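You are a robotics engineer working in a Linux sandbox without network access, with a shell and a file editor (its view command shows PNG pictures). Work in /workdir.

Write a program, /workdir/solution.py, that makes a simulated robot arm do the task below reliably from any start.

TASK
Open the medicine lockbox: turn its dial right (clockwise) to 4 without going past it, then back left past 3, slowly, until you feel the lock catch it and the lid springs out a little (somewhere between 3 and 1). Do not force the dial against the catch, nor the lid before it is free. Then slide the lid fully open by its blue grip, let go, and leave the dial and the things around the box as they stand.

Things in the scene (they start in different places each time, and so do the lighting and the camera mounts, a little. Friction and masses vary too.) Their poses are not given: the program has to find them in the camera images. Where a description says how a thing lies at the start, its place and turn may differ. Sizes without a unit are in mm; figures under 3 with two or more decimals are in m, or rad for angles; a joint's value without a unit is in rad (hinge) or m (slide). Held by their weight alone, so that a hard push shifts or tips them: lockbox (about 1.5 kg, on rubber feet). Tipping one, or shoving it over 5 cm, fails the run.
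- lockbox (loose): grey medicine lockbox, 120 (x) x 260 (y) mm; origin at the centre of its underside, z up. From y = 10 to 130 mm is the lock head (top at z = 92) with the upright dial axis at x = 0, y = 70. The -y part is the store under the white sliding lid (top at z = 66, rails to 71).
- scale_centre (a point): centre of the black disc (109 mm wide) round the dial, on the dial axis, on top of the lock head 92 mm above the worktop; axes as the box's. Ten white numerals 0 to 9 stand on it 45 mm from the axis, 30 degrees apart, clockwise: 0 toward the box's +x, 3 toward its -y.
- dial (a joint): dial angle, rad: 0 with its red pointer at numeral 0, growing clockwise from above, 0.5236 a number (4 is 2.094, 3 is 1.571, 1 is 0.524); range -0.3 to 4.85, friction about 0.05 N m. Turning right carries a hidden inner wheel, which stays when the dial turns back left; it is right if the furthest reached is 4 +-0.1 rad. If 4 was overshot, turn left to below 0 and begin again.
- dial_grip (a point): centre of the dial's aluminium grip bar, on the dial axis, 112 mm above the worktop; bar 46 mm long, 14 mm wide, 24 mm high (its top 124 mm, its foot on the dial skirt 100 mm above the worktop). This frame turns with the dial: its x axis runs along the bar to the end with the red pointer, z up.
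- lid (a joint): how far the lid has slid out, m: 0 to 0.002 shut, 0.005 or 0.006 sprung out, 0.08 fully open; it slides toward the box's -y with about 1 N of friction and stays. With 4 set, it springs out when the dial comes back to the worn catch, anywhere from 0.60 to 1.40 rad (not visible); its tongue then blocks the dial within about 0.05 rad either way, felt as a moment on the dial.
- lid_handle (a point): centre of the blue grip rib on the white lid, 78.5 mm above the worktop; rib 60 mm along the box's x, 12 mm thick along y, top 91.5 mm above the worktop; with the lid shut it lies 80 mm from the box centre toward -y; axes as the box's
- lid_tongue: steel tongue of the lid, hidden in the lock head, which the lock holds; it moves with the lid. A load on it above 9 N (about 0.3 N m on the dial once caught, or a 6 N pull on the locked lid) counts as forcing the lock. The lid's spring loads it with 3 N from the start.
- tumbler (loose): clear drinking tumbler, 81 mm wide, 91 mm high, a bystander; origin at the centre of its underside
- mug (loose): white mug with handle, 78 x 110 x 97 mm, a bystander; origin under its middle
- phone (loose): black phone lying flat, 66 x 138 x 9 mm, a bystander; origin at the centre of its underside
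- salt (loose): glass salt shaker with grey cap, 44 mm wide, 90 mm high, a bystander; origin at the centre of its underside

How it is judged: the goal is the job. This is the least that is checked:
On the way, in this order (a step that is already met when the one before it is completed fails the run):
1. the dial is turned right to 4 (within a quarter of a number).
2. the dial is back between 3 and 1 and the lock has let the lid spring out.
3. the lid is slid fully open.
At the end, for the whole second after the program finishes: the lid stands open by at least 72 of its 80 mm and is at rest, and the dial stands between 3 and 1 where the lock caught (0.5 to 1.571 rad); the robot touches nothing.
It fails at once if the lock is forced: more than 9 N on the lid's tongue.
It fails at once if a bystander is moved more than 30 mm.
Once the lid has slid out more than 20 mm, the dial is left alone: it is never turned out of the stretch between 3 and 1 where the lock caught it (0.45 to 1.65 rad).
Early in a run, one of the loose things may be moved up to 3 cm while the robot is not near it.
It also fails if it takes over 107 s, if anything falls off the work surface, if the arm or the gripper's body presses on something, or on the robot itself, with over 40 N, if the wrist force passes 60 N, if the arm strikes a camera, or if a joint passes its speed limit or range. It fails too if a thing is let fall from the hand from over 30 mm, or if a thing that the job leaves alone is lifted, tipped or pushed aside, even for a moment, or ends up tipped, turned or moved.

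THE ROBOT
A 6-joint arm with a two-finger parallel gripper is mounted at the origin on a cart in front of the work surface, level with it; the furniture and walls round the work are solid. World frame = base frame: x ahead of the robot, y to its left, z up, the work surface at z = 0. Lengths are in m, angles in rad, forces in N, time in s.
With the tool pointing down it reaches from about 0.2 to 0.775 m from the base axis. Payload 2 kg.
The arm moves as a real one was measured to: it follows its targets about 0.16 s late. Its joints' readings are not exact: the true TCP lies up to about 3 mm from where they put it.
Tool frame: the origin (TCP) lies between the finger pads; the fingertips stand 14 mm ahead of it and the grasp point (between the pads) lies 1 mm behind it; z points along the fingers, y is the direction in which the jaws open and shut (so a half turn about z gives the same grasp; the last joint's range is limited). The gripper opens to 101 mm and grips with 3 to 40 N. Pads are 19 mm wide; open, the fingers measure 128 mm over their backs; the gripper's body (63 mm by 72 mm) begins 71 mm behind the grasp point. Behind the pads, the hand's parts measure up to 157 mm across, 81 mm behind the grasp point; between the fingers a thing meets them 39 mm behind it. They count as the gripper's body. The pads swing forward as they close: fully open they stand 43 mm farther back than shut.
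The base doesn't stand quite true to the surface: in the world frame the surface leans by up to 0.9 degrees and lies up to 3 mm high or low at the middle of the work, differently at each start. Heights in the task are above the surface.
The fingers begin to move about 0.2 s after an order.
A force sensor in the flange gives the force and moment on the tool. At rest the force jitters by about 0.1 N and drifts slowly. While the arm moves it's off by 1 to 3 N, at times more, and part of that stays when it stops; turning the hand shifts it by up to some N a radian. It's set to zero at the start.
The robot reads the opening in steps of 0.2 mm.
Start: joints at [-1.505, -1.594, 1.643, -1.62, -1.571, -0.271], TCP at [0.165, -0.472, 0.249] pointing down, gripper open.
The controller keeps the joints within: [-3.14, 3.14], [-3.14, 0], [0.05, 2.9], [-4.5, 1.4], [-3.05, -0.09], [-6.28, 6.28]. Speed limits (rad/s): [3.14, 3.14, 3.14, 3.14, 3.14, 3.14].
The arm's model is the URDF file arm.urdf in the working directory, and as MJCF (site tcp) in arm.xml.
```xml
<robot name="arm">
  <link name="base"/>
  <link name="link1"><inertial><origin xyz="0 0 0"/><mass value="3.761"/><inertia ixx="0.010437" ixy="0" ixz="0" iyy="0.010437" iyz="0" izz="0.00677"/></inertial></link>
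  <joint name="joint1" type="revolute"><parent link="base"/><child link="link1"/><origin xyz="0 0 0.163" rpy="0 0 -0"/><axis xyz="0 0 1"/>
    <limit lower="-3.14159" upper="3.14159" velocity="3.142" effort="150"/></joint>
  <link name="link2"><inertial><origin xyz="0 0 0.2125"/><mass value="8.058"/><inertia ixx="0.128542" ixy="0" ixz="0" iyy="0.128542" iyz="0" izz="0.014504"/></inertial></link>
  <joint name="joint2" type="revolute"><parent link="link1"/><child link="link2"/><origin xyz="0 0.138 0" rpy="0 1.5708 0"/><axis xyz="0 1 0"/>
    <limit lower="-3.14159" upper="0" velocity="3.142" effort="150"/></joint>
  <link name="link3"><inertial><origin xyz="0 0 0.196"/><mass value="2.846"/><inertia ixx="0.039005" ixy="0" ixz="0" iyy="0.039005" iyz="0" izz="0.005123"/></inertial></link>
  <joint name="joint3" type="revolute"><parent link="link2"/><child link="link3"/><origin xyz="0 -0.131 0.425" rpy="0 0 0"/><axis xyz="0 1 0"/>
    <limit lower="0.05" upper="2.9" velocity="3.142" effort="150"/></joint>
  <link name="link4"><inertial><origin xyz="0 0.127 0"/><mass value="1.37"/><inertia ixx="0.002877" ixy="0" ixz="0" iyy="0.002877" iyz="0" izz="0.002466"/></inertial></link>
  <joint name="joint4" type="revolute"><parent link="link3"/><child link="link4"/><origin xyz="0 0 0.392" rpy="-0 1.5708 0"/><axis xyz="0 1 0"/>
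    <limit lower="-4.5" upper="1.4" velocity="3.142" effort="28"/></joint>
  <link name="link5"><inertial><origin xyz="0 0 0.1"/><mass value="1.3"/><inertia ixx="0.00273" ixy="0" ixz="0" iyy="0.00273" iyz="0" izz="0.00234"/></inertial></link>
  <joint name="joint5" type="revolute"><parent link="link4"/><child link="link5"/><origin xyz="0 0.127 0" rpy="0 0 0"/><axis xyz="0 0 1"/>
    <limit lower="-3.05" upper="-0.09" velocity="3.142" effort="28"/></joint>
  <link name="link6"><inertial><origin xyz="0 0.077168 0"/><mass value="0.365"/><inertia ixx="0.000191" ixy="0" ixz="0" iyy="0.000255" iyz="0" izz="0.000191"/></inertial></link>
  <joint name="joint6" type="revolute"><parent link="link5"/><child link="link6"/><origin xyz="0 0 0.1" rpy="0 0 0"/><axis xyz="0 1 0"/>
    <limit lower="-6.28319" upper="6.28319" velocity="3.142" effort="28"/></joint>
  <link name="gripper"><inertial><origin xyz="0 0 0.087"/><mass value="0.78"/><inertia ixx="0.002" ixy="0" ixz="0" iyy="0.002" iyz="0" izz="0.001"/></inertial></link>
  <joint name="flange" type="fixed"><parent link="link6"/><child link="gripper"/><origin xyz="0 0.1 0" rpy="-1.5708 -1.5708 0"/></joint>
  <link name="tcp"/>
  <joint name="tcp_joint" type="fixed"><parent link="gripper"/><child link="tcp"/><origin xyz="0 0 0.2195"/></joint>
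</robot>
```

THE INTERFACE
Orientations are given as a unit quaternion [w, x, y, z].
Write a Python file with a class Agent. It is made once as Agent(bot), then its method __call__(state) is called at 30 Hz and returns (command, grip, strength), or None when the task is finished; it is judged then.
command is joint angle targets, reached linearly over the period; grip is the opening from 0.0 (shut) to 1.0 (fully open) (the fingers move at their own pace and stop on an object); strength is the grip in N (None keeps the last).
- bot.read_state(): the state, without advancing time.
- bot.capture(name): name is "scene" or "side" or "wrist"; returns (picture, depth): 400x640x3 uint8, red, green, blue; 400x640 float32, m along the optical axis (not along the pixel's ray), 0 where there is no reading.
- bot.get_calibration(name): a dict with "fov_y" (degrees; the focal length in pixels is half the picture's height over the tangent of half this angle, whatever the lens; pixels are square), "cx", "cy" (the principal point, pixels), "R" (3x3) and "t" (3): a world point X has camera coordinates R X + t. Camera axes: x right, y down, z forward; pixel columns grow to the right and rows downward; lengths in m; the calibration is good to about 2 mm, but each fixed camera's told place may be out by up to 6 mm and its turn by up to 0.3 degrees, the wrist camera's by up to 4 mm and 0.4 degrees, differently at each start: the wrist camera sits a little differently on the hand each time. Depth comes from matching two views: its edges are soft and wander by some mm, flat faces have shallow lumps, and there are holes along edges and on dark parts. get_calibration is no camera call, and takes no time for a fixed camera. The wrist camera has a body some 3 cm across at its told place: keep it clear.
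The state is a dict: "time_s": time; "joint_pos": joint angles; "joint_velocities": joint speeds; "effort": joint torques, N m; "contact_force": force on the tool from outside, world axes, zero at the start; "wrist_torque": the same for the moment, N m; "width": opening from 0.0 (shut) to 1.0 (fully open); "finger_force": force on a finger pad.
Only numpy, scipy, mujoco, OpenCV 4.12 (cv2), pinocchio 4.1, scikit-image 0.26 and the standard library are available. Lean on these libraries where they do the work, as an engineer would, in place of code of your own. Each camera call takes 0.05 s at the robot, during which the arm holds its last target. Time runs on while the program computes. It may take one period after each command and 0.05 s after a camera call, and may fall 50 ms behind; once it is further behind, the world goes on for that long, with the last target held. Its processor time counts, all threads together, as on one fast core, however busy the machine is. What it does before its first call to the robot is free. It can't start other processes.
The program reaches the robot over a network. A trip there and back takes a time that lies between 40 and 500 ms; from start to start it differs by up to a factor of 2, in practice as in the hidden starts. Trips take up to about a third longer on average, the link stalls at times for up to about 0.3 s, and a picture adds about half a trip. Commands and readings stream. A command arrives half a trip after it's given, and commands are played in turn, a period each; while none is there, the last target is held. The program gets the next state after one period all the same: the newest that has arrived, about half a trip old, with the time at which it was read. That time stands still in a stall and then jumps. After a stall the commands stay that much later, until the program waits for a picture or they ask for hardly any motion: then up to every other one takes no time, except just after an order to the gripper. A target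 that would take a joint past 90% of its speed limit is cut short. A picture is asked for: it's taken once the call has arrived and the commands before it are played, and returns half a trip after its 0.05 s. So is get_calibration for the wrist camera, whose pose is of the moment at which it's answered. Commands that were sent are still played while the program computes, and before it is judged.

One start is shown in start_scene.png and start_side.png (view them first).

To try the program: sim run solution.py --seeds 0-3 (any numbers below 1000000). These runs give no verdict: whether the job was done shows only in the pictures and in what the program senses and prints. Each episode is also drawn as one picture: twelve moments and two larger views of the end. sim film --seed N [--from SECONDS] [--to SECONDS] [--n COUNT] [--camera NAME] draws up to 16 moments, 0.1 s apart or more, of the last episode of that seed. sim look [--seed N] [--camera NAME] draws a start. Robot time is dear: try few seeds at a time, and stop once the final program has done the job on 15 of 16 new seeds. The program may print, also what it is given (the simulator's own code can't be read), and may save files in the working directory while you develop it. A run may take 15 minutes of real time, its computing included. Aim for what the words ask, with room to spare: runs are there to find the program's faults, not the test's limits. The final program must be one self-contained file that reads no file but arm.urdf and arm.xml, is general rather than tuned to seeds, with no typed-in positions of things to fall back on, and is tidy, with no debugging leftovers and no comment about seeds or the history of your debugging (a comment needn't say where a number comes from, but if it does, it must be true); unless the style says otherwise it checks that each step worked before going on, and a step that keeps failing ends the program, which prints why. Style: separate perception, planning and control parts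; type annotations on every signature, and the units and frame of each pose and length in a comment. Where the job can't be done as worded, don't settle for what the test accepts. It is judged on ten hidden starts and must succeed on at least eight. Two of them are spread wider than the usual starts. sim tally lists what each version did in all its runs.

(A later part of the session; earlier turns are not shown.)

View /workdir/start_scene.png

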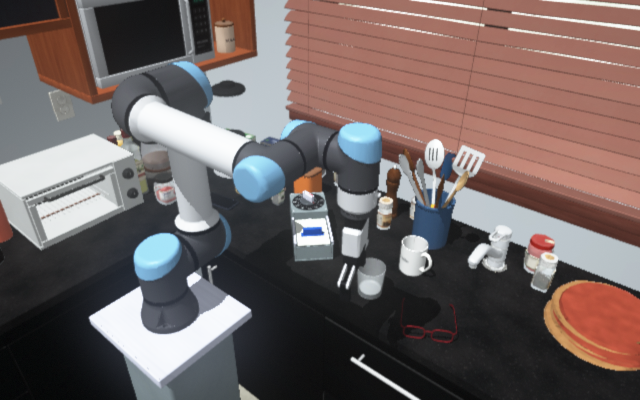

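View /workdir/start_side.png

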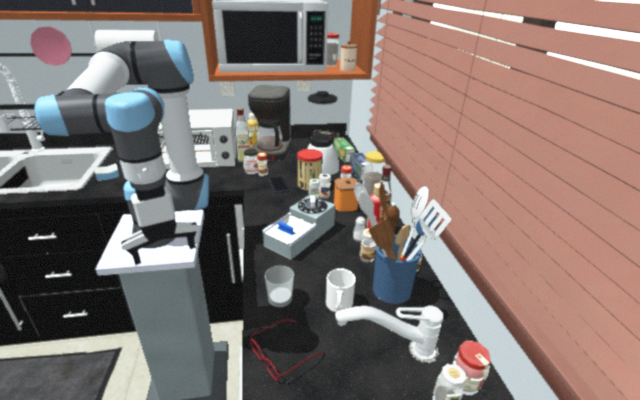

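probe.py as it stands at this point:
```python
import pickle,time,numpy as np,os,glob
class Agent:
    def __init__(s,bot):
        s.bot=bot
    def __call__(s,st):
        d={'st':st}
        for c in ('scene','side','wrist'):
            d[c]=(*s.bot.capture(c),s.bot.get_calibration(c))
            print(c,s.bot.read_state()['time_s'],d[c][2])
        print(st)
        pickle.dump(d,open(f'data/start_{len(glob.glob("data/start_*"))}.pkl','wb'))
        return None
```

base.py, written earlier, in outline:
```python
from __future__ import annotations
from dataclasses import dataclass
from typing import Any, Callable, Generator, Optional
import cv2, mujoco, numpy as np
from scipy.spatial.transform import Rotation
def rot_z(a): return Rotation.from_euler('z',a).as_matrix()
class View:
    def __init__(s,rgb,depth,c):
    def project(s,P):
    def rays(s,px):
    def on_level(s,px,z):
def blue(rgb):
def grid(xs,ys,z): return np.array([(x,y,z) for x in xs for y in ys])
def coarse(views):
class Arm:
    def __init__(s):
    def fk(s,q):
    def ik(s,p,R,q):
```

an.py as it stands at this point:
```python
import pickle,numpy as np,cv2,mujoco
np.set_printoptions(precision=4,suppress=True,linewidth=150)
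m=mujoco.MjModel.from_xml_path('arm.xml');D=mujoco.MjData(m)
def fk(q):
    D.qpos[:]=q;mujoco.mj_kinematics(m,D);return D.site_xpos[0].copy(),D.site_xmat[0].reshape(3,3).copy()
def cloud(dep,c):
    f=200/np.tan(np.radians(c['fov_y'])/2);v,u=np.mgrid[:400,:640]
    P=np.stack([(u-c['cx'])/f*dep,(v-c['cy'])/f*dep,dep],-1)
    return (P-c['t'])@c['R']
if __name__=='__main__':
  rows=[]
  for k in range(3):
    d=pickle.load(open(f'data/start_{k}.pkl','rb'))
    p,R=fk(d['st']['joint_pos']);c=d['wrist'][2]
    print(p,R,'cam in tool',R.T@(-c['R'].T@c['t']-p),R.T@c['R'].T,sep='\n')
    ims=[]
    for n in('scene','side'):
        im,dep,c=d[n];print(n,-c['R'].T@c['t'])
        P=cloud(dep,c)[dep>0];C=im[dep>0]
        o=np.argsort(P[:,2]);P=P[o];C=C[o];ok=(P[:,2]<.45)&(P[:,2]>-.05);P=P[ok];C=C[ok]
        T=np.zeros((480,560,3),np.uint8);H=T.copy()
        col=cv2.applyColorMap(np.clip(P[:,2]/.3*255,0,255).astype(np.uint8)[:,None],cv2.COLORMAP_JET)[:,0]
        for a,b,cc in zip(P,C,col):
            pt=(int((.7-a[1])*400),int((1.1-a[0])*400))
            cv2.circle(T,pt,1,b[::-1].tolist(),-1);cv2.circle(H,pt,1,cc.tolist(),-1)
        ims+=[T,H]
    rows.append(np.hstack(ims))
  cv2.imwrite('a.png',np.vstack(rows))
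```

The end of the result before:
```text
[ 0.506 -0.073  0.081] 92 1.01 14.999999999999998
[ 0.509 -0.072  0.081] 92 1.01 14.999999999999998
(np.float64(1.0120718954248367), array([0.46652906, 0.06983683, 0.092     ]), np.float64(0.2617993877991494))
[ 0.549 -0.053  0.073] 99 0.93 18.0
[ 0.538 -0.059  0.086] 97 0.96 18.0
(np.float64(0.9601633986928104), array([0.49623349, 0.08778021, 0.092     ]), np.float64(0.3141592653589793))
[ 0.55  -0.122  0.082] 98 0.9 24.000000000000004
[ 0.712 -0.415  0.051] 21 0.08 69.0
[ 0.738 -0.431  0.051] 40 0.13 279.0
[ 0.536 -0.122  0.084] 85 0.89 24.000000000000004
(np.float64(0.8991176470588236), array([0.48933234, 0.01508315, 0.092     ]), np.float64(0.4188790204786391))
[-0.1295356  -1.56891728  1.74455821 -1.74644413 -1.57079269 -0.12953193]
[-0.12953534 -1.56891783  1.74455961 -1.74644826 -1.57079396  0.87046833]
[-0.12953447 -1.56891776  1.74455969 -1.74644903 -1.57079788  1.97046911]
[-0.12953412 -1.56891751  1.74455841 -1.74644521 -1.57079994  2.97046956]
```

```bash
cd /workdir; cat base.py > probe.py; cat >> probe.py <<'E'
import pickle,glob
class Agent:
    def __init__(s,bot):
        s.bot=bot;s.A=Arm();s.g=s.run();s.grip=1.;s.log=[];s.shots=[]
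    def __call__(s,st):
        s.st=st
        q=next(s.g,None)
        if q is None:
            pickle.dump((s.log,s.shots),open(f'data/p2_{len(glob.glob("data/p2_*"))}.pkl','wb'));return None
        s.q=q;s.log.append((st,q,s.grip));return q,s.grip,10
    def cap(s,n):
        r=(*s.bot.capture(n),s.bot.get_calibration(n));s.shots.append((n,r,s.bot.read_state()));return View(*r)
    def mj(s,q,T):
        q0=s.q.copy();n=int(T*30)
        for i in range(1,n+1):
            u=i/n;yield q0+(q-q0)*u**3*(10-15*u+6*u*u)
    def wait(s,T):
        for i in range(int(T*30)):yield s.q
    def run(s):
        s.q=np.array(s.st['joint_pos'])
        _,c,yaw=coarse([s.cap('side'),s.cap('scene')])
        p,R=s.A.fk(s.q)
        q=s.A.ik(c*[1,1,0]+[0,0,.25],down(yaw-np.pi),[0,-1.5,1.6,-1.6,-1.57,2.5])
        s.grip=.35
        yield from s.mj(q,3)
        for h,z in((-np.pi,.21),(-np.pi/2,.21),(0,.21),(0,.16)):
            yield from s.mj(s.A.ik(c*[1,1,0]+[0,0,z],down(yaw+h),s.q),1.5)
            yield from s.wait(.6)
            s.cap('wrist')
E
sim run probe.py --seeds 0-2
python - <<'E'
import pickle,cv2,numpy as np
rows=[]
for k in range(3):
    L,S=pickle.load(open(f'data/p2_{k}.pkl','rb'))
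    rows.append(np.hstack([S[i][1][0][...,::-1] for i in (2,4,5)]))
cv2.imwrite('a.png',np.vstack(rows))
E
```

View /workdir/a.png

```text
seed 0: ran (14.29 s)
  peaks (forces smoothed over 0.04 s; joint_speed as a share of its limit): {'wrist_N': 0.51, 'joint_speed': 0.6}
  printed:
    [ 0.506 -0.071  0.08 ] 92 1.0 14.999999999999998
    [ 0.505 -0.075  0.084] 93 0.96 27.0
seed 1: ran (15.15 s)
  peaks (forces smoothed over 0.04 s; joint_speed as a share of its limit): {'wrist_N': 0.53, 'joint_speed': 0.6}
  printed:
    [ 0.549 -0.051  0.072] 99 0.93 24.000000000000004
    [ 0.54  -0.057  0.084] 97 0.94 18.0
seed 2: ran (14.38 s)
  peaks (forces smoothed over 0.04 s; joint_speed as a share of its limit): {'wrist_N': 0.48, 'joint_speed': 0.6}
  printed:
    [ 0.55  -0.122  0.082] 99 0.91 24.000000000000004
    [ 0.698 -0.404  0.111] 15 0.15 99.0
    [ 0.726 -0.427  0.079] 12 0.11 261.0
    [ 0.751 -0.433  0.078] 15 0.15 276.0
    [ 0.745 -0.431  0.051] 34 0.12 14.999999999999998
    [ 0.539 -0.119  0.081] 85 0.89 24.000000000000004
seed 0 drawn, picture: /workdir/pics/film_6_0.png
seed 1 drawn, picture: /workdir/pics/film_6_1.png
seed 2 drawn, picture: /workdir/pics/film_6_2.png
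3 run
```

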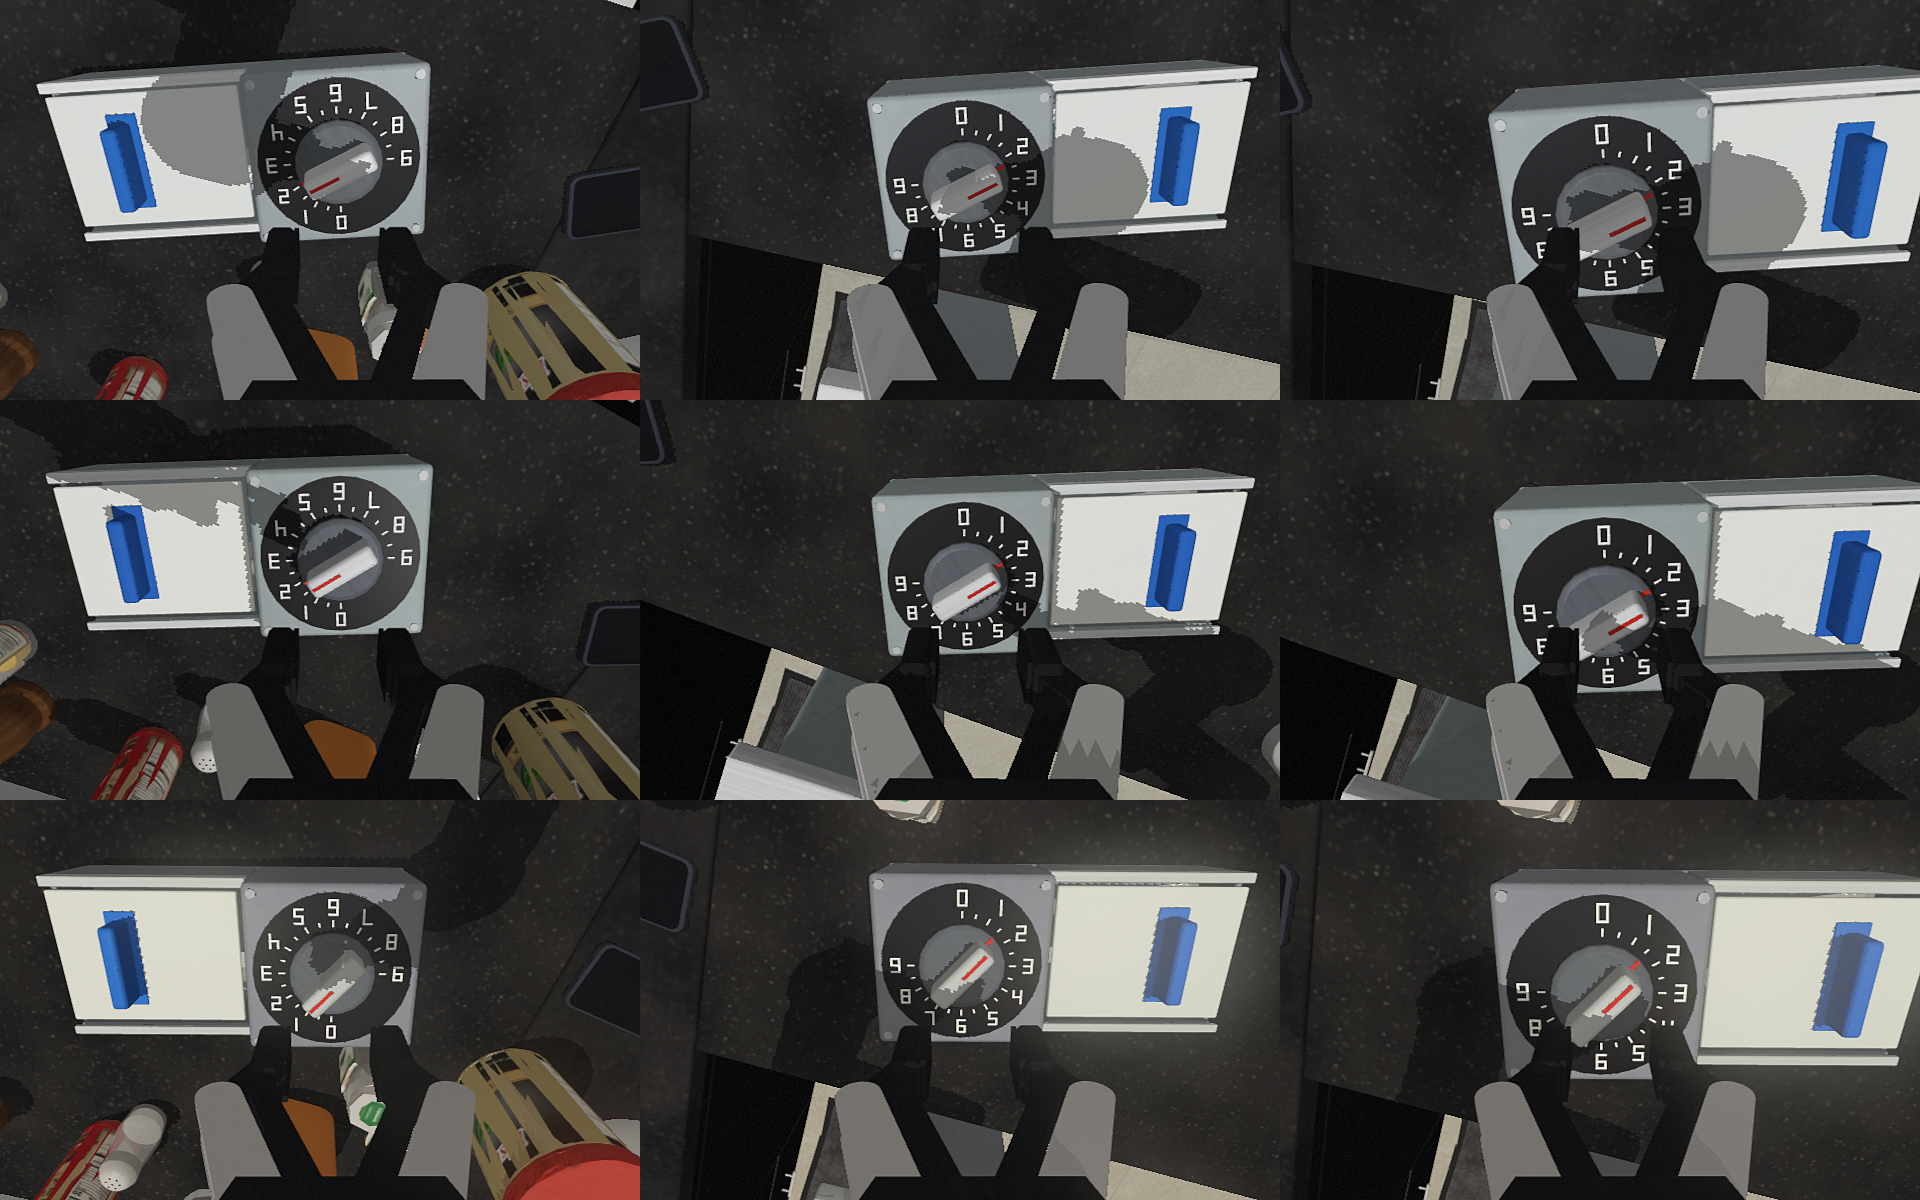

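```bash
cd /workdir; python - <<'E'
import pickle
from base import *
from an import cloud
rows=[];r2=[]
for k in range(3):
    L,S=pickle.load(open(f'data/p2_{k}.pkl','rb'))
    _,c,yaw=coarse([View(*S[0][1]),View(*S[1][1])])
    ims=[];i2=[]
    for i in (2,3,4):
        v=View(*S[i][1])
        g=(np.mgrid[:520,:520]-260)*.00025
        P=np.stack([-g[0],-g[1],0*g[0]],-1)@rot_z(yaw).T+c
        px,_=v.project(P);px=px.astype(np.float32)
        ims.append(cv2.remap(v.rgb,px[...,0],px[...,1],cv2.INTER_CUBIC)[...,::-1])
        z=cloud(v.depth,S[i][1][2])[...,2]
        h=cv2.applyColorMap(np.clip((z-.055)/.075*255,0,255).astype(np.uint8),cv2.COLORMAP_JET);h[v.depth==0]=0
        i2.append(h)
    rows.append(np.hstack(ims));r2.append(np.hstack(i2))
    F=np.array([np.r_[l[0]['time_s'],l[0]['contact_force'],l[0]['wrist_torque'],l[0]['width']] for l in L]);print(F[::25].round(3))
cv2.imwrite('a.png',np.vstack(rows));cv2.imwrite('b.png',np.vstack(r2))
E
```

View /workdir/a.png

View /workdir/b.png

```text
[ 0.506 -0.071  0.08 ] 92 1.0 14.999999999999998
[ 0.505 -0.075  0.084] 93 0.96 27.0
[[  0.      0.      0.      0.     -0.     -0.001   0.      1.   ]
 [  1.183   0.298  -0.532  -0.265  -0.046   0.064   0.004   0.354]
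 [  2.017   5.239  -3.598   0.095  -0.158  -0.21   -0.004   0.35 ]
 [  2.85    7.04   -9.562   0.249  -0.256  -0.249   0.05    0.35 ]
 [  3.683   6.292 -10.288  -0.171  -0.364  -0.209   0.069   0.35 ]
 [  4.517   6.449 -10.531   0.013  -0.375  -0.227   0.063   0.35 ]
 [  5.35    6.488 -10.219   0.335  -0.374  -0.224   0.063   0.35 ]
 [  6.483   6.297  -7.965   0.266  -0.279  -0.241   0.04    0.35 ]
 [  7.317   0.981  -0.346   0.077  -0.015  -0.038   0.002   0.35 ]
 [  8.45    0.817   0.294   0.327   0.002  -0.027  -0.002   0.35 ]
 [  9.283  -7.376  -2.41    0.228  -0.09    0.252   0.051   0.35 ]
 [ 10.117  -9.705  -6.413   0.539  -0.216   0.346   0.098   0.35 ]
 [ 11.242 -10.186  -6.028  -0.193  -0.222   0.351   0.102   0.35 ]
 [ 12.075  -9.775  -5.873  -0.24   -0.22    0.344   0.099   0.35 ]]
[ 0.55  -0.122  0.082] 99 0.91 24.000000000000004
[ 0.698 -0.404  0.111] 15 0.15 99.0
[ 0.726 -0.427  0.079] 12 0.11 261.0
[ 0.751 -0.433  0.078] 15 0.15 276.0
[ 0.745 -0.431  0.051] 34 0.12 14.999999999999998
[ 0.539 -0.119  0.081] 85 0.89 24.000000000000004
[[ 0.     0.     0.     0.    -0.     0.001  0.001  1.   ]
 [ 1.192 -1.226 -1.335  0.514 -0.039  0.062  0.006  0.358]
 [ 2.025 -1.362 -0.848 -0.256 -0.031 -0.046  0.017  0.35 ]
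 [ 2.858 -2.498 -0.779 -0.563  0.064 -0.049  0.031  0.35 ]
 [ 3.692 -2.334 -1.596  0.434  0.018 -0.014  0.046  0.35 ]
 [ 4.525 -2.949 -0.972  0.51   0.002 -0.021  0.042  0.35 ]
 [ 5.358 -2.332 -1.25   0.198  0.003 -0.028  0.047  0.35 ]
 [ 6.508 -2.109 -1.732  0.55   0.002 -0.016  0.047  0.35 ]
 [ 7.342 -0.687  0.241 -0.186 -0.012  0.007  0.004  0.35 ]
 [ 8.492  0.308 -0.269 -0.068 -0.011 -0.004 -0.001  0.35 ]
 [ 9.325  0.4    1.98   0.283 -0.031  0.001 -0.004  0.35 ]
 [10.158 -1.028  2.615 -0.293 -0.019 -0.011 -0.004  0.35 ]
 [11.317 -1.342  2.391  0.737 -0.04  -0.017  0.002  0.35 ]
 [12.15  -0.856  3.048 -0.053 -0.033 -0.003  0.001  0.35 ]]
[ 0.549 -0.051  0.072] 99 0.93 24.000000000000004
[ 0.54  -0.057  0.084] 97 0.94 18.0
[[ 0.     0.     0.     0.     0.008  0.006  0.003  1.   ]
 [ 1.35  -0.938 -0.589  0.135 -0.035  0.073 -0.007  0.441]
 [ 2.183 -2.54  -0.715 -0.405 -0.061 -0.02  -0.038  0.35 ]
 [ 3.017 -6.66   0.69  -0.216  0.062  0.011 -0.039  0.35 ]
 [ 3.85  -7.928  1.807 -0.582  0.005  0.035 -0.023  0.35 ]
 [ 4.683 -7.877  1.487 -0.067 -0.012  0.048 -0.029  0.35 ]
 [ 5.517 -7.77   1.5    0.705 -0.005  0.046 -0.027  0.35 ]
 [ 6.808 -6.819  1.062 -0.385 -0.013  0.047 -0.047  0.35 ]
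 [ 7.642 -0.212 -0.466  0.368 -0.021  0.006 -0.001  0.35 ]
 [ 8.942  0.099 -0.228  0.575 -0.029  0.004  0.002  0.35 ]
 [ 9.775  1.721  4.216  0.706 -0.001 -0.005  0.095  0.35 ]
 [10.608  1.615  8.42   0.358  0.029 -0.016  0.129  0.35 ]
 [11.908  1.339  8.191  0.479  0.019  0.013  0.124  0.35 ]
 [12.742  0.952  7.879  0.665  0.026 -0.017  0.138  0.35 ]]
```

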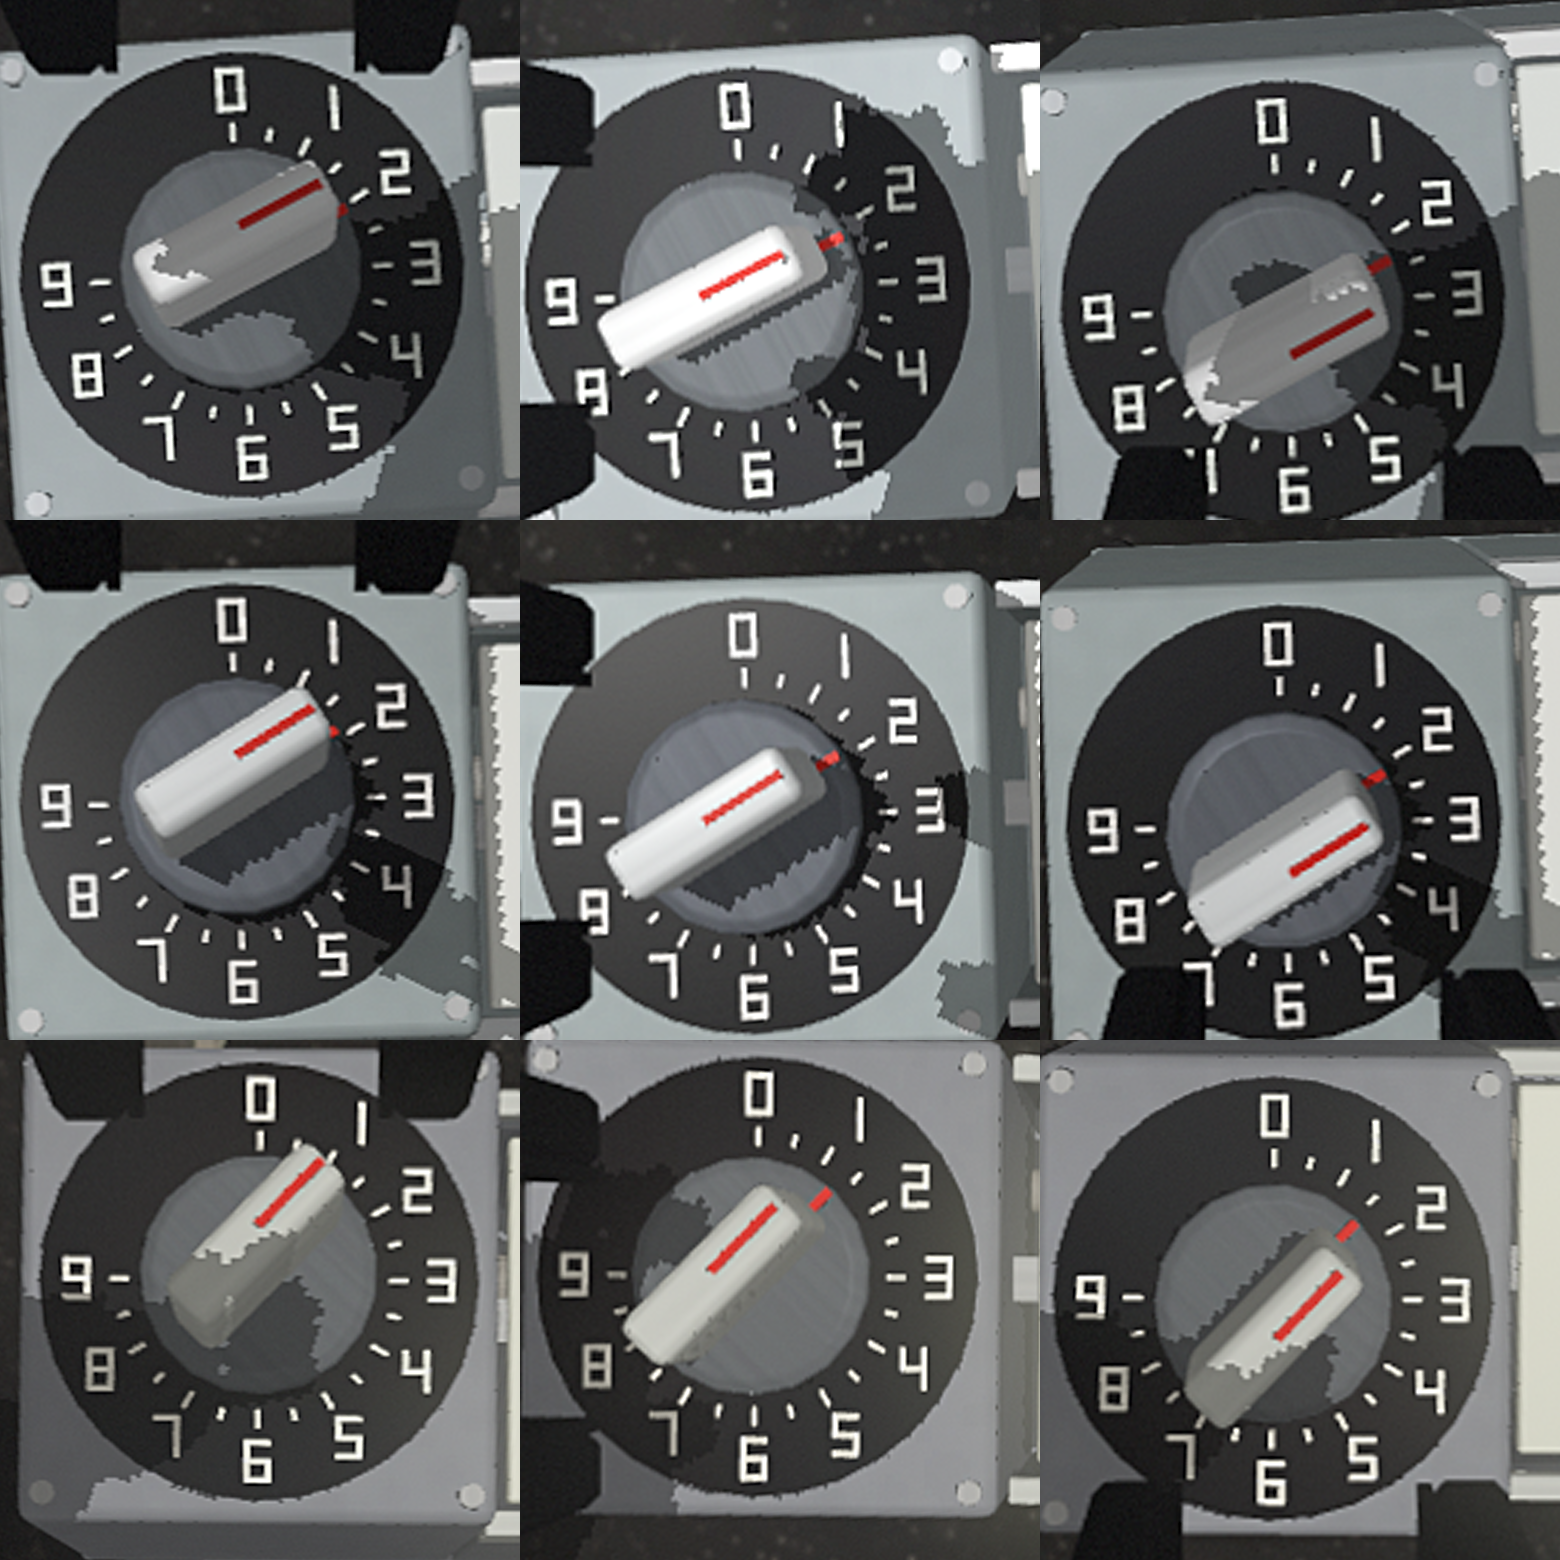

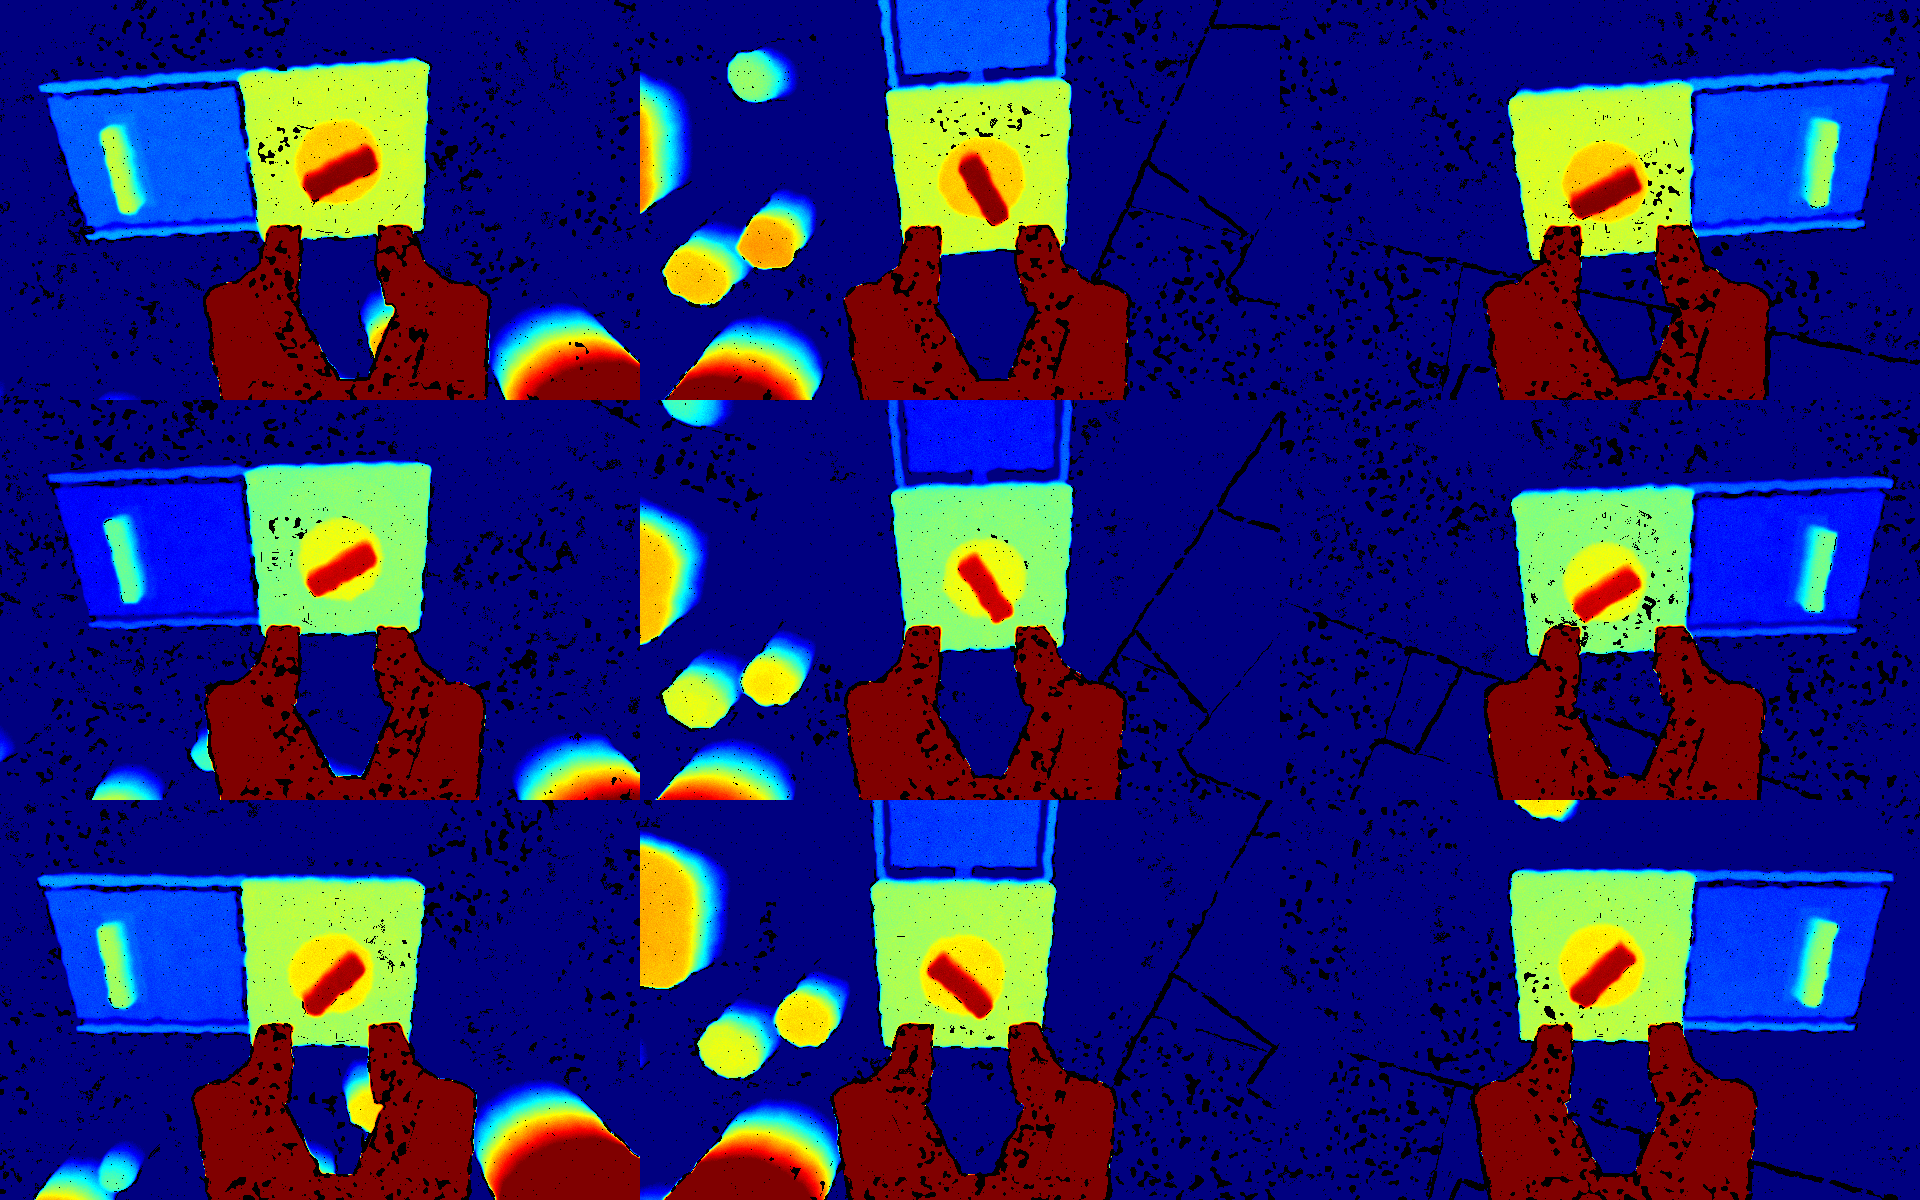

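```bash
cd /workdir; cat > solution.py <<'E'
"""Open the medicine lockbox: dial right to 4, back left to the catch, slide the lid open.

Units are m, rad, N, N m and s throughout. Frames:
  world  the robot's base frame.
  dial   origin at the centre of the black scale, axes as the box's: x toward numeral 0,
         -y toward the lid, z up the dial axis. It does not turn with the dial.
  tool   origin at the TCP, z along the fingers, y across the jaws, x toward the wrist camera.
Dial angles and hand headings are both measured clockwise, seen from above, from numeral 0.
"""
from __future__ import annotations

from dataclasses import dataclass
from typing import Any, Callable, Generator, Optional, TypeVar

import cv2
import mujoco
import numpy as np
from scipy.optimize import least_squares
from scipy.spatial.transform import Rotation

Array = np.ndarray
T = TypeVar("T")
Steps = Generator[None, None, T]  # a procedure that yields once per control period

# The lockbox. Heights are m above the worktop, other lengths m in the dial frame.
SCALE_HEIGHT = 0.092
SCALE_RADIUS = 0.0545
SKIRT_HEIGHT = 0.100
BAR_HEIGHT = 0.124
BAR_WIDTH = 0.014
LID_HEIGHT = 0.066
RIB_HEIGHT = 0.0915
RIB_WIDTH = 0.012
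RIB_DISTANCE = 0.150  # from the dial axis to the rib of the shut lid
LID_STROKE = 0.080
NUMERAL = np.pi / 6  # rad between two numerals

# The robot.
PERIOD = 1 / 30  # s
JAW_SPAN = 0.101  # m, fully open
FINGERTIP = 0.014  # m ahead of the TCP


class StepFailed(Exception):
    """A step did not work; the message says why."""


@dataclass(frozen=True)
class Pose:
    """A frame in its parent frame: rotation matrix and origin (m)."""

    rot: Array
    pos: Array

    def __matmul__(self, other: Pose) -> Pose:
        return Pose(self.rot @ other.rot, self.apply(other.pos))

    def inverse(self) -> Pose:
        return Pose(self.rot.T, -self.rot.T @ self.pos)

    def apply(self, points: Array) -> Array:
        """Points (..., 3; m) of this frame, given in the parent frame."""
        return points @ self.rot.T + self.pos


def unit(vector: Array) -> Array:
    return vector / np.linalg.norm(vector)


def wrap(angle: float) -> float:
    """The same angle within -pi to pi (rad)."""
    return float((angle + np.pi) % (2 * np.pi) - np.pi)


def frame_from(origin: Array, up: Array, along_y: Array) -> Pose:
    """The frame at origin (m) with z along up and y as near to along_y as can be."""
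    z = unit(up)
    x = unit(np.cross(along_y, z))
    return Pose(np.column_stack([x, np.cross(z, x), z]), origin)


# ------------------------------------------------------------------------------ perception


def told_camera_pose(calibration: dict[str, Any]) -> Pose:
    """The camera frame in the world frame (m)."""
    return Pose(np.asarray(calibration["R"]), np.asarray(calibration["t"])).inverse()


class View:
    """A colour and depth picture, with the camera's pose in the world frame (m)."""

    def __init__(self, rgb: Array, depth: Array, calibration: dict[str, Any], pose: Pose) -> None:
        self.rgb, self.depth, self.pose = rgb, depth, pose
        self.focal = depth.shape[0] / 2 / np.tan(np.radians(calibration["fov_y"]) / 2)  # pixels
        self.principal = np.array([calibration["cx"], calibration["cy"]])  # pixels

    def project(self, points: Array) -> tuple[Array, Array]:
        """Pixels (column, row) and depths (m) of world points (m)."""
        local = self.pose.inverse().apply(points)
        return local[..., :2] / local[..., 2:] * self.focal + self.principal, local[..., 2]

    def rays(self, pixels: Array) -> Array:
        """World directions through the pixels, scaled to unit depth."""
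        flat = (pixels - self.principal) / self.focal
        return np.concatenate([flat, np.ones_like(flat[..., :1])], axis=-1) @ self.pose.rot.T

    def points(self, mask: Array) -> Array:
        """World points (m) of the masked pixels that have a depth reading."""
        rows, columns = np.nonzero(mask & (self.depth > 0))
        return self.pose.pos + self.rays(np.column_stack([columns, rows])) * self.depth[rows, columns, None]

    def on_plane(self, pixels: Array, frame: Pose, z: float) -> Array:
        """Where the pixels' rays meet the plane at height z (m) of a frame; m in that frame."""
        eye = frame.inverse().apply(self.pose.pos)
        rays = self.rays(pixels) @ frame.rot
        return eye + rays * (z - eye[2]) / rays[..., 2:]

    def blue(self) -> Array:
        hsv = cv2.cvtColor(self.rgb, cv2.COLOR_RGB2HSV)
        return cv2.inRange(hsv, (100, 80, 45), (128, 255, 255)) > 0

    def redness(self) -> Array:
        """Per pixel, 0 for greys to 1 for pure red."""
        red, green, blue = cv2.split(self.rgb.astype(np.float32))
        return (red - np.maximum(green, blue)) / (red + 20)


@dataclass(frozen=True)
class Sighting:
    """The lockbox as one wrist picture shows it."""

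    frame: Pose  # the dial frame in the world frame, m
    lid: float  # m that the lid has slid out


def find_box(views: list[View]) -> Pose:
    """A rough dial frame (world, m) from the fixed cameras.

    Each blue patch at the rib's height is tried at every turn, for a white lid round it and a
    dark scale beyond it, both at their heights.
    """
    ring = np.arange(12) * NUMERAL
    lid = [(x, y, LID_HEIGHT) for x in np.linspace(-0.04, 0.04, 5) for y in (-0.035, -0.025, 0.05, 0.065, 0.08)]
    scale = [(0.042 * np.cos(a), RIB_DISTANCE + 0.042 * np.sin(a), SCALE_HEIGHT) for a in ring]
    model = np.array(lid + scale)  # m from the worktop under the rib, box axes
    turns = Rotation.from_euler("z", np.arange(0, 360, 3), degrees=True).as_matrix()
    turned = np.einsum("tij,nj->tni", turns, model)

    def agreement(view: View, points: Array) -> Array:
        pixels, depths = view.project(points)
        last = np.array(view.depth.shape[::-1]) - 1
        columns, rows = np.moveaxis(np.clip(np.rint(pixels).astype(int), 0, last), -1, 0)
        there = np.abs(view.depth[rows, columns] - depths) < 0.03
        white = view.rgb[rows, columns].min(axis=-1) / 255
        lid_score = (there & (white > 0.42))[:, :len(lid)].mean(axis=1)
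        return (lid_score + (there * (1 - white))[:, len(lid):].mean(axis=1)) / 2

    best_score, best = 0.5, None
    for view in views:
        count, labels, stats, centres = cv2.connectedComponentsWithStats(view.blue().astype(np.uint8))
        for label in range(1, count):
            if not 15 <= stats[label, cv2.CC_STAT_AREA] <= 600:
                continue
            patch = view.points(labels == label)
            if len(patch) == 0 or not LID_HEIGHT - 0.025 < np.median(patch[:, 2]) < RIB_HEIGHT + 0.025:
                continue
            world = Pose(np.eye(3), np.zeros(3))
            foot = view.on_plane(centres[label], world, (LID_HEIGHT + RIB_HEIGHT) / 2) * [1, 1, 0]
            scores = np.array([agreement(other, turned + foot) for other in views])
            score = scores.max(axis=0) + 0.3 * scores.min(axis=0)  # one view may be blocked
            if score.max() > best_score:
                turn = turns[score.argmax()]
                best_score, best = score.max(), Pose(turn, foot + turn @ [0, RIB_DISTANCE, SCALE_HEIGHT])
    if best is None:
        raise StepFailed("the fixed cameras do not show the lockbox")
    return best


def fit_worktop(points: Array, guess: Pose) -> Pose:
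    """The guessed dial frame, laid level with the worktop among the points (all world, m)."""
    local = guess.inverse().apply(points) + [0, 0, SCALE_HEIGHT]
    local = local[(np.abs(local[:, 2]) < 0.02) & (np.hypot(local[:, 0], local[:, 1]) < 0.3)][::7]
    if len(local) < 300:
        raise StepFailed("too little of the worktop is in view")
    design = np.column_stack([local[:, :2], np.ones(len(local))])
    plane = np.array([0, 0, np.median(local[:, 2])])
    for band in (0.006, 0.004, 0.002, 0.002):  # m
        near = np.abs(design @ plane - local[:, 2]) < band
        plane = np.linalg.lstsq(design[near], local[near, 2], rcond=None)[0]
    up = guess.rot @ [-plane[0], -plane[1], 1]
    return frame_from(guess.apply(np.array([0, 0, plane[2]])), up, guess.rot[:, 1])


def fit_scale_rim(view: View, frame: Pose) -> Pose:
    """The frame (world, m), shifted in its plane to the centre of the black scale's rim."""
    grey = np.log(cv2.cvtColor(view.rgb, cv2.COLOR_RGB2GRAY).astype(np.float32) + 30)
    angles = np.linspace(0, 2 * np.pi, 180, endpoint=False)
    spokes = np.column_stack([np.cos(angles), np.sin(angles), np.zeros_like(angles)])
    for reach in (0.004, 0.0025):  # m searched on either side of the expected rim
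        radii = SCALE_RADIUS + np.arange(-reach, reach, 0.0001)
        pixels = view.project(frame.apply(spokes[:, None] * radii[:, None]))[0].astype(np.float32)
        profiles = cv2.remap(grey, pixels[..., 0], pixels[..., 1], cv2.INTER_LINEAR)
        rise = profiles[:, 10:] - profiles[:, :-10]
        rim = (spokes[:, :2] * radii[5:-5][rise.argmax(axis=1), None])[rise.max(axis=1) > 0.15]
        if len(rim) < 70:
            raise StepFailed("the rim of the scale is not in view")
        fit = least_squares(lambda c: np.linalg.norm(rim - c[:2], axis=1) - c[2], [0, 0, SCALE_RADIUS],
                            loss="cauchy", f_scale=0.0003, x_scale=0.001)
        frame = Pose(frame.rot, frame.apply(np.array([fit.x[0], fit.x[1], 0])))
    if np.sum(np.abs(fit.fun) < 0.0006) < 60 or abs(fit.x[2] - SCALE_RADIUS) > 0.002:
        raise StepFailed("what the wrist camera shows is not the scale's rim")
    return frame


def top_centre(points: Array, frame: Pose, height: float, near: Array, reach: float) -> Array:
    """Centre (m, in frame) of the flat top at height (m above the worktop) within reach (m) of
    the xy place near (m, in frame), among world points (m)."""
    local = frame.inverse().apply(points)
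    local = local[np.abs(local[:, 2] + SCALE_HEIGHT - height) < 0.005]
    for radius in (reach, 0.04):
        top = local[np.linalg.norm(local[:, :2] - near, axis=1) < radius]
        if len(top) < 150:
            raise StepFailed(f"the wrist camera shows no grip {height * 1000:.0f} mm above the worktop")
        near = np.median(top[:, :2], axis=0)
    return top[top[:, 2] > np.percentile(top[:, 2], 75) - 0.003].mean(axis=0)


def sight_box(view: View, guess: Pose) -> Sighting:
    """Measure the box in a wrist picture taken from above, given a rough dial frame (world, m)."""
    points = view.points(view.depth < 0.6)
    frame = fit_worktop(points, guess)
    bar = top_centre(points, frame, BAR_HEIGHT, np.zeros(2), 0.07)
    frame = Pose(frame.rot, frame.apply(bar * [1, 1, 0]))
    local = frame.inverse().apply(points)
    on_scale = (np.abs(np.hypot(local[:, 0], local[:, 1]) - 0.045) < 0.008) & (np.abs(local[:, 2]) < 0.006)
    if on_scale.sum() < 200:
        raise StepFailed("there is no scale round the dial's grip")
    level = np.median(local[on_scale, 2])
    frame = fit_scale_rim(view, Pose(frame.rot, frame.apply(np.array([0, 0, level]))))
    rib = top_centre(view.points(view.blue()), frame, RIB_HEIGHT, np.array([0, -RIB_DISTANCE - 0.04]), 0.1)
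    return Sighting(frame_from(frame.pos, frame.rot[:, 2], frame.rot @ -rib),
                    float(np.hypot(rib[0], rib[1]) - RIB_DISTANCE))


def read_dial(view: View, frame: Pose) -> float:
    """The dial angle (rad) from the red line on top of the bar; frame is the dial frame (world)."""
    redness = view.redness()
    rows, columns = np.nonzero(redness > 0.25)
    pixels = np.column_stack([columns, rows]).astype(float)
    line = view.on_plane(pixels, frame, BAR_HEIGHT - SCALE_HEIGHT)[:, :2]
    seen = frame.inverse().apply(view.pose.pos + view.rays(pixels) * view.depth[rows, columns, None])
    on_bar = (np.linalg.norm(line, axis=1) < 0.025) & (seen[:, 2] + SCALE_HEIGHT > BAR_HEIGHT - 0.008)
    if on_bar.sum() < 15:
        raise StepFailed("the dial's red pointer is not in view")
    x, y = np.average(line[on_bar], axis=0, weights=redness[rows, columns][on_bar])
    return wrap(np.arctan2(-y, x) - 4.5 * NUMERAL) + 4.5 * NUMERAL


def merge_opposite(first: Pose, second: Pose) -> Pose:
    """The dial frame (world, m) from two sightings half a turn of the hand apart, in which the
    wrist camera's sideways and tilt errors have opposite signs."""
    return Pose(Rotation.from_matrix([first.rot, second.rot]).mean().as_matrix(), (first.pos + second.pos) / 2)


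# -------------------------------------------------------------------------------- planning


class Kinematics:
    """Between joint angles (rad) and the tool frame in the world frame (m)."""

    def __init__(self) -> None:
        self.model = mujoco.MjModel.from_xml_path("arm.xml")
        self.data = mujoco.MjData(self.model)
        self.site = self.model.site("tcp").id

    def forward(self, joints: Array) -> Pose:
        self.data.qpos[:] = joints
        mujoco.mj_kinematics(self.model, self.data)
        return Pose(self.data.site_xmat[self.site].reshape(3, 3).copy(), self.data.site_xpos[self.site].copy())

    def inverse(self, goal: Pose, start: Array) -> Array:
        """The joint angles for goal on the branch of start."""
        joints, jacobian = start.copy(), np.zeros((6, 6))
        low, high = self.model.jnt_range.T
        for _ in range(100):
            tool = self.forward(joints)
            error = np.concatenate([goal.pos - tool.pos, Rotation.from_matrix(goal.rot @ tool.rot.T).as_rotvec()])
            if np.abs(error).max() < 1e-6 and np.all((low < joints) & (joints < high)):
                return joints
            mujoco.mj_comPos(self.model, self.data)
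            mujoco.mj_jacSite(self.model, self.data, jacobian[:3], jacobian[3:], self.site)
            step = np.linalg.solve(jacobian.T @ jacobian + 1e-6 * np.eye(6), jacobian.T @ error)
            joints += step / max(1.0, np.abs(step).max() / 0.3)
        raise StepFailed(f"the arm cannot reach {goal.pos.round(3)}")

    def facing(self, goal: Pose, start: Array) -> Array:
        """As inverse, for a far goal: the base is first swung toward it."""
        here = self.forward(start)
        swing = wrap(np.arctan2(goal.pos[1], goal.pos[0]) - np.arctan2(here.pos[1], here.pos[0]))
        return self.inverse(goal, start + [swing, 0, 0, 0, 0, 0])


def hand_pose(frame: Pose, heading: float, height: float, out: float = 0.0) -> Pose:
    """The tool (world, m) pointing down the dial axis with its x axis at heading (rad), the TCP
    at height (m above the worktop) and out (m) from the dial axis toward the lid."""
    turn = Rotation.from_euler("z", -heading).as_matrix() @ np.diag([1.0, -1.0, -1.0])
    return frame @ Pose(turn, np.array([0, -out, height - SCALE_HEIGHT]))


def near_heading(frame: Pose) -> float:
    """The heading (rad) across the box that keeps the wrist camera on the robot's side."""
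    return np.pi if frame.rot[:2, 0] @ frame.pos[:2] > 0 else 0.0


def eased(duration: float) -> Array:
    """Minimum-jerk progress from 0 to 1, one value per period, over duration (s)."""
    count = max(1, int(np.ceil(duration / PERIOD)))
    u = np.arange(1, count + 1) / count
    return u**3 * (10 - 15 * u + 6 * u**2)
E
cat > t1.py <<'E'
import pickle,time
from solution import *
np.set_printoptions(precision=4,suppress=True,linewidth=150)
def V(r): return View(*r,told_camera_pose(r[2]))
K=Kinematics()
for k in range(3):
    L,S=pickle.load(open(f'data/p2_{k}.pkl','rb'))
    t=time.time();g=find_box([V(S[0][1]),V(S[1][1])]);print(g.pos,time.time()-t)
    Z=[]
    for i in (2,3,4,5):
        v=V(S[i][1]);t=time.time()
        print('   mount',(K.forward(S[i][2]['joint_pos']).inverse()@v.pose).pos)
        try:
            s=sight_box(v,g);Z.append(s);print(s.frame.pos,s.frame.rot[:,2],np.arctan2(s.frame.rot[1,0],s.frame.rot[0,0]),s.lid,read_dial(v,s.frame),time.time()-t)
        except StepFailed as e:print(e)
    P=V(S[0][1]).points(S[0][1][1]>0);P=P[(P[:,2]>.2)&(P[:,2]<.5)&(P[:,0]>.35)&(P[:,0]<.82)&(abs(P[:,1])<.5)]
    print(np.unique((P/.03).round()*.03,axis=0)[:25].tolist() if k==0 else '')
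E
python t1.py
```

```text
[0.429  0.0563 0.092 ] 0.06252884864807129
   mount [ 0.0908 -0.0075 -0.1605]
[0.46   0.0727 0.0984] [0.0016 0.0016 1.    ] 0.3107732074681096 -0.000295909946382511 1.129393945486742 0.22219634056091309
   mount [ 0.0908 -0.0075 -0.1605]
the wrist camera shows no grip 92 mm above the worktop
   mount [ 0.0908 -0.0075 -0.1605]
[0.4572 0.0719 0.0985] [ 0.0065 -0.0105  0.9999] 0.33212566637606705 -0.0009003223539020833 1.1506709315413934 0.10446715354919434
   mount [ 0.0908 -0.0075 -0.1605]
[0.4574 0.0718 0.0985] [ 0.0066 -0.0103  0.9999] 0.3424163016872939 -0.0009358385527142299 1.1557302360739936 0.11264181137084961
[[0.63, -0.36, 0.27], [0.63, -0.36, 0.3], [0.63, -0.36, 0.32999999999999996], [0.63, -0.32999999999999996, 0.3], [0.63, -0.32999999999999996, 0.32999999999999996], [0.63, -0.3, 0.3], [0.63, -0.3, 0.32999999999999996], [0.63, -0.27, 0.3], [0.63, 0.42, 0.36], [0.63, 0.44999999999999996, 0.32999999999999996], [0.63, 0.44999999999999996, 0.36], [0.63, 0.48, 0.32999999999999996], [0.63, 0.48, 0.36], [0.6599999999999999, -0.42, 0.21], [0.6599999999999999, -0.42, 0.24], [0.6599999999999999, -0.42, 0.27], [0.6599999999999999, -0.39, 0.24], [0.6599999999999999, -0.39, 0.27], [0.6599999999999999, -0.36, 0.24], [0.6599999999999999, -0.36, 0.27], [0.6599999999999999, -0.36, 0.3], [0.6599999999999999, -0.36, 0.32999999999999996], [0.6599999999999999, -0.32999999999999996, 0.27], [0.6599999999999999, -0.32999999999999996, 0.3], [0.6599999999999999, -0.32999999999999996, 0.32999999999999996]]
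[ 0.4563 -0.001   0.092 ] 0.05994534492492676
   mount [ 0.0908 -0.0075 -0.1605]
[0.4816 0.0176 0.0935] [ 0.0033 -0.0095  0.9999] 0.4343777631491904 -0.00037254967012251283 1.0196107677006294 0.13573670387268066
   mount [ 0.0908 -0.0075 -0.1605]
the wrist camera shows no grip 92 mm above the worktop
   mount [ 0.0908 -0.0075 -0.1604]
[0.4782 0.0145 0.0934] [ 0.0001 -0.0043  1.    ] 0.46301020871678455 -0.0009387837603264948 1.0503599913571795 0.12065839767456055
   mount [ 0.0908 -0.0075 -0.1604]
[0.4783 0.0147 0.0934] [-0.     -0.0043  1.    ] 0.47163199022811236 -0.0013699500254980013 1.0504474470500236 0.12256121635437012

[0.502  0.0819 0.092 ] 0.05755281448364258
   mount [ 0.0908 -0.0075 -0.1604]
[0.4995 0.0891 0.0961] [0.0142 0.0068 0.9999] 0.2873256547158038 -0.000855080983019646 0.7494191497297331 0.14788055419921875
   mount [ 0.0908 -0.0075 -0.1605]
the wrist camera shows no grip 92 mm above the worktop
   mount [ 0.0908 -0.0075 -0.1605]
[0.496  0.095  0.0962] [0.0183 0.003  0.9998] 0.3136769166683376 -0.0012933151253742003 0.7656836778715659 0.12628817558288574
   mount [ 0.0908 -0.0075 -0.1605]
[0.4963 0.0951 0.096 ] [0.0182 0.0032 0.9998] 0.3221227399665516 -0.0014329778625678802 0.7737588700027609 0.13619637489318848
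```

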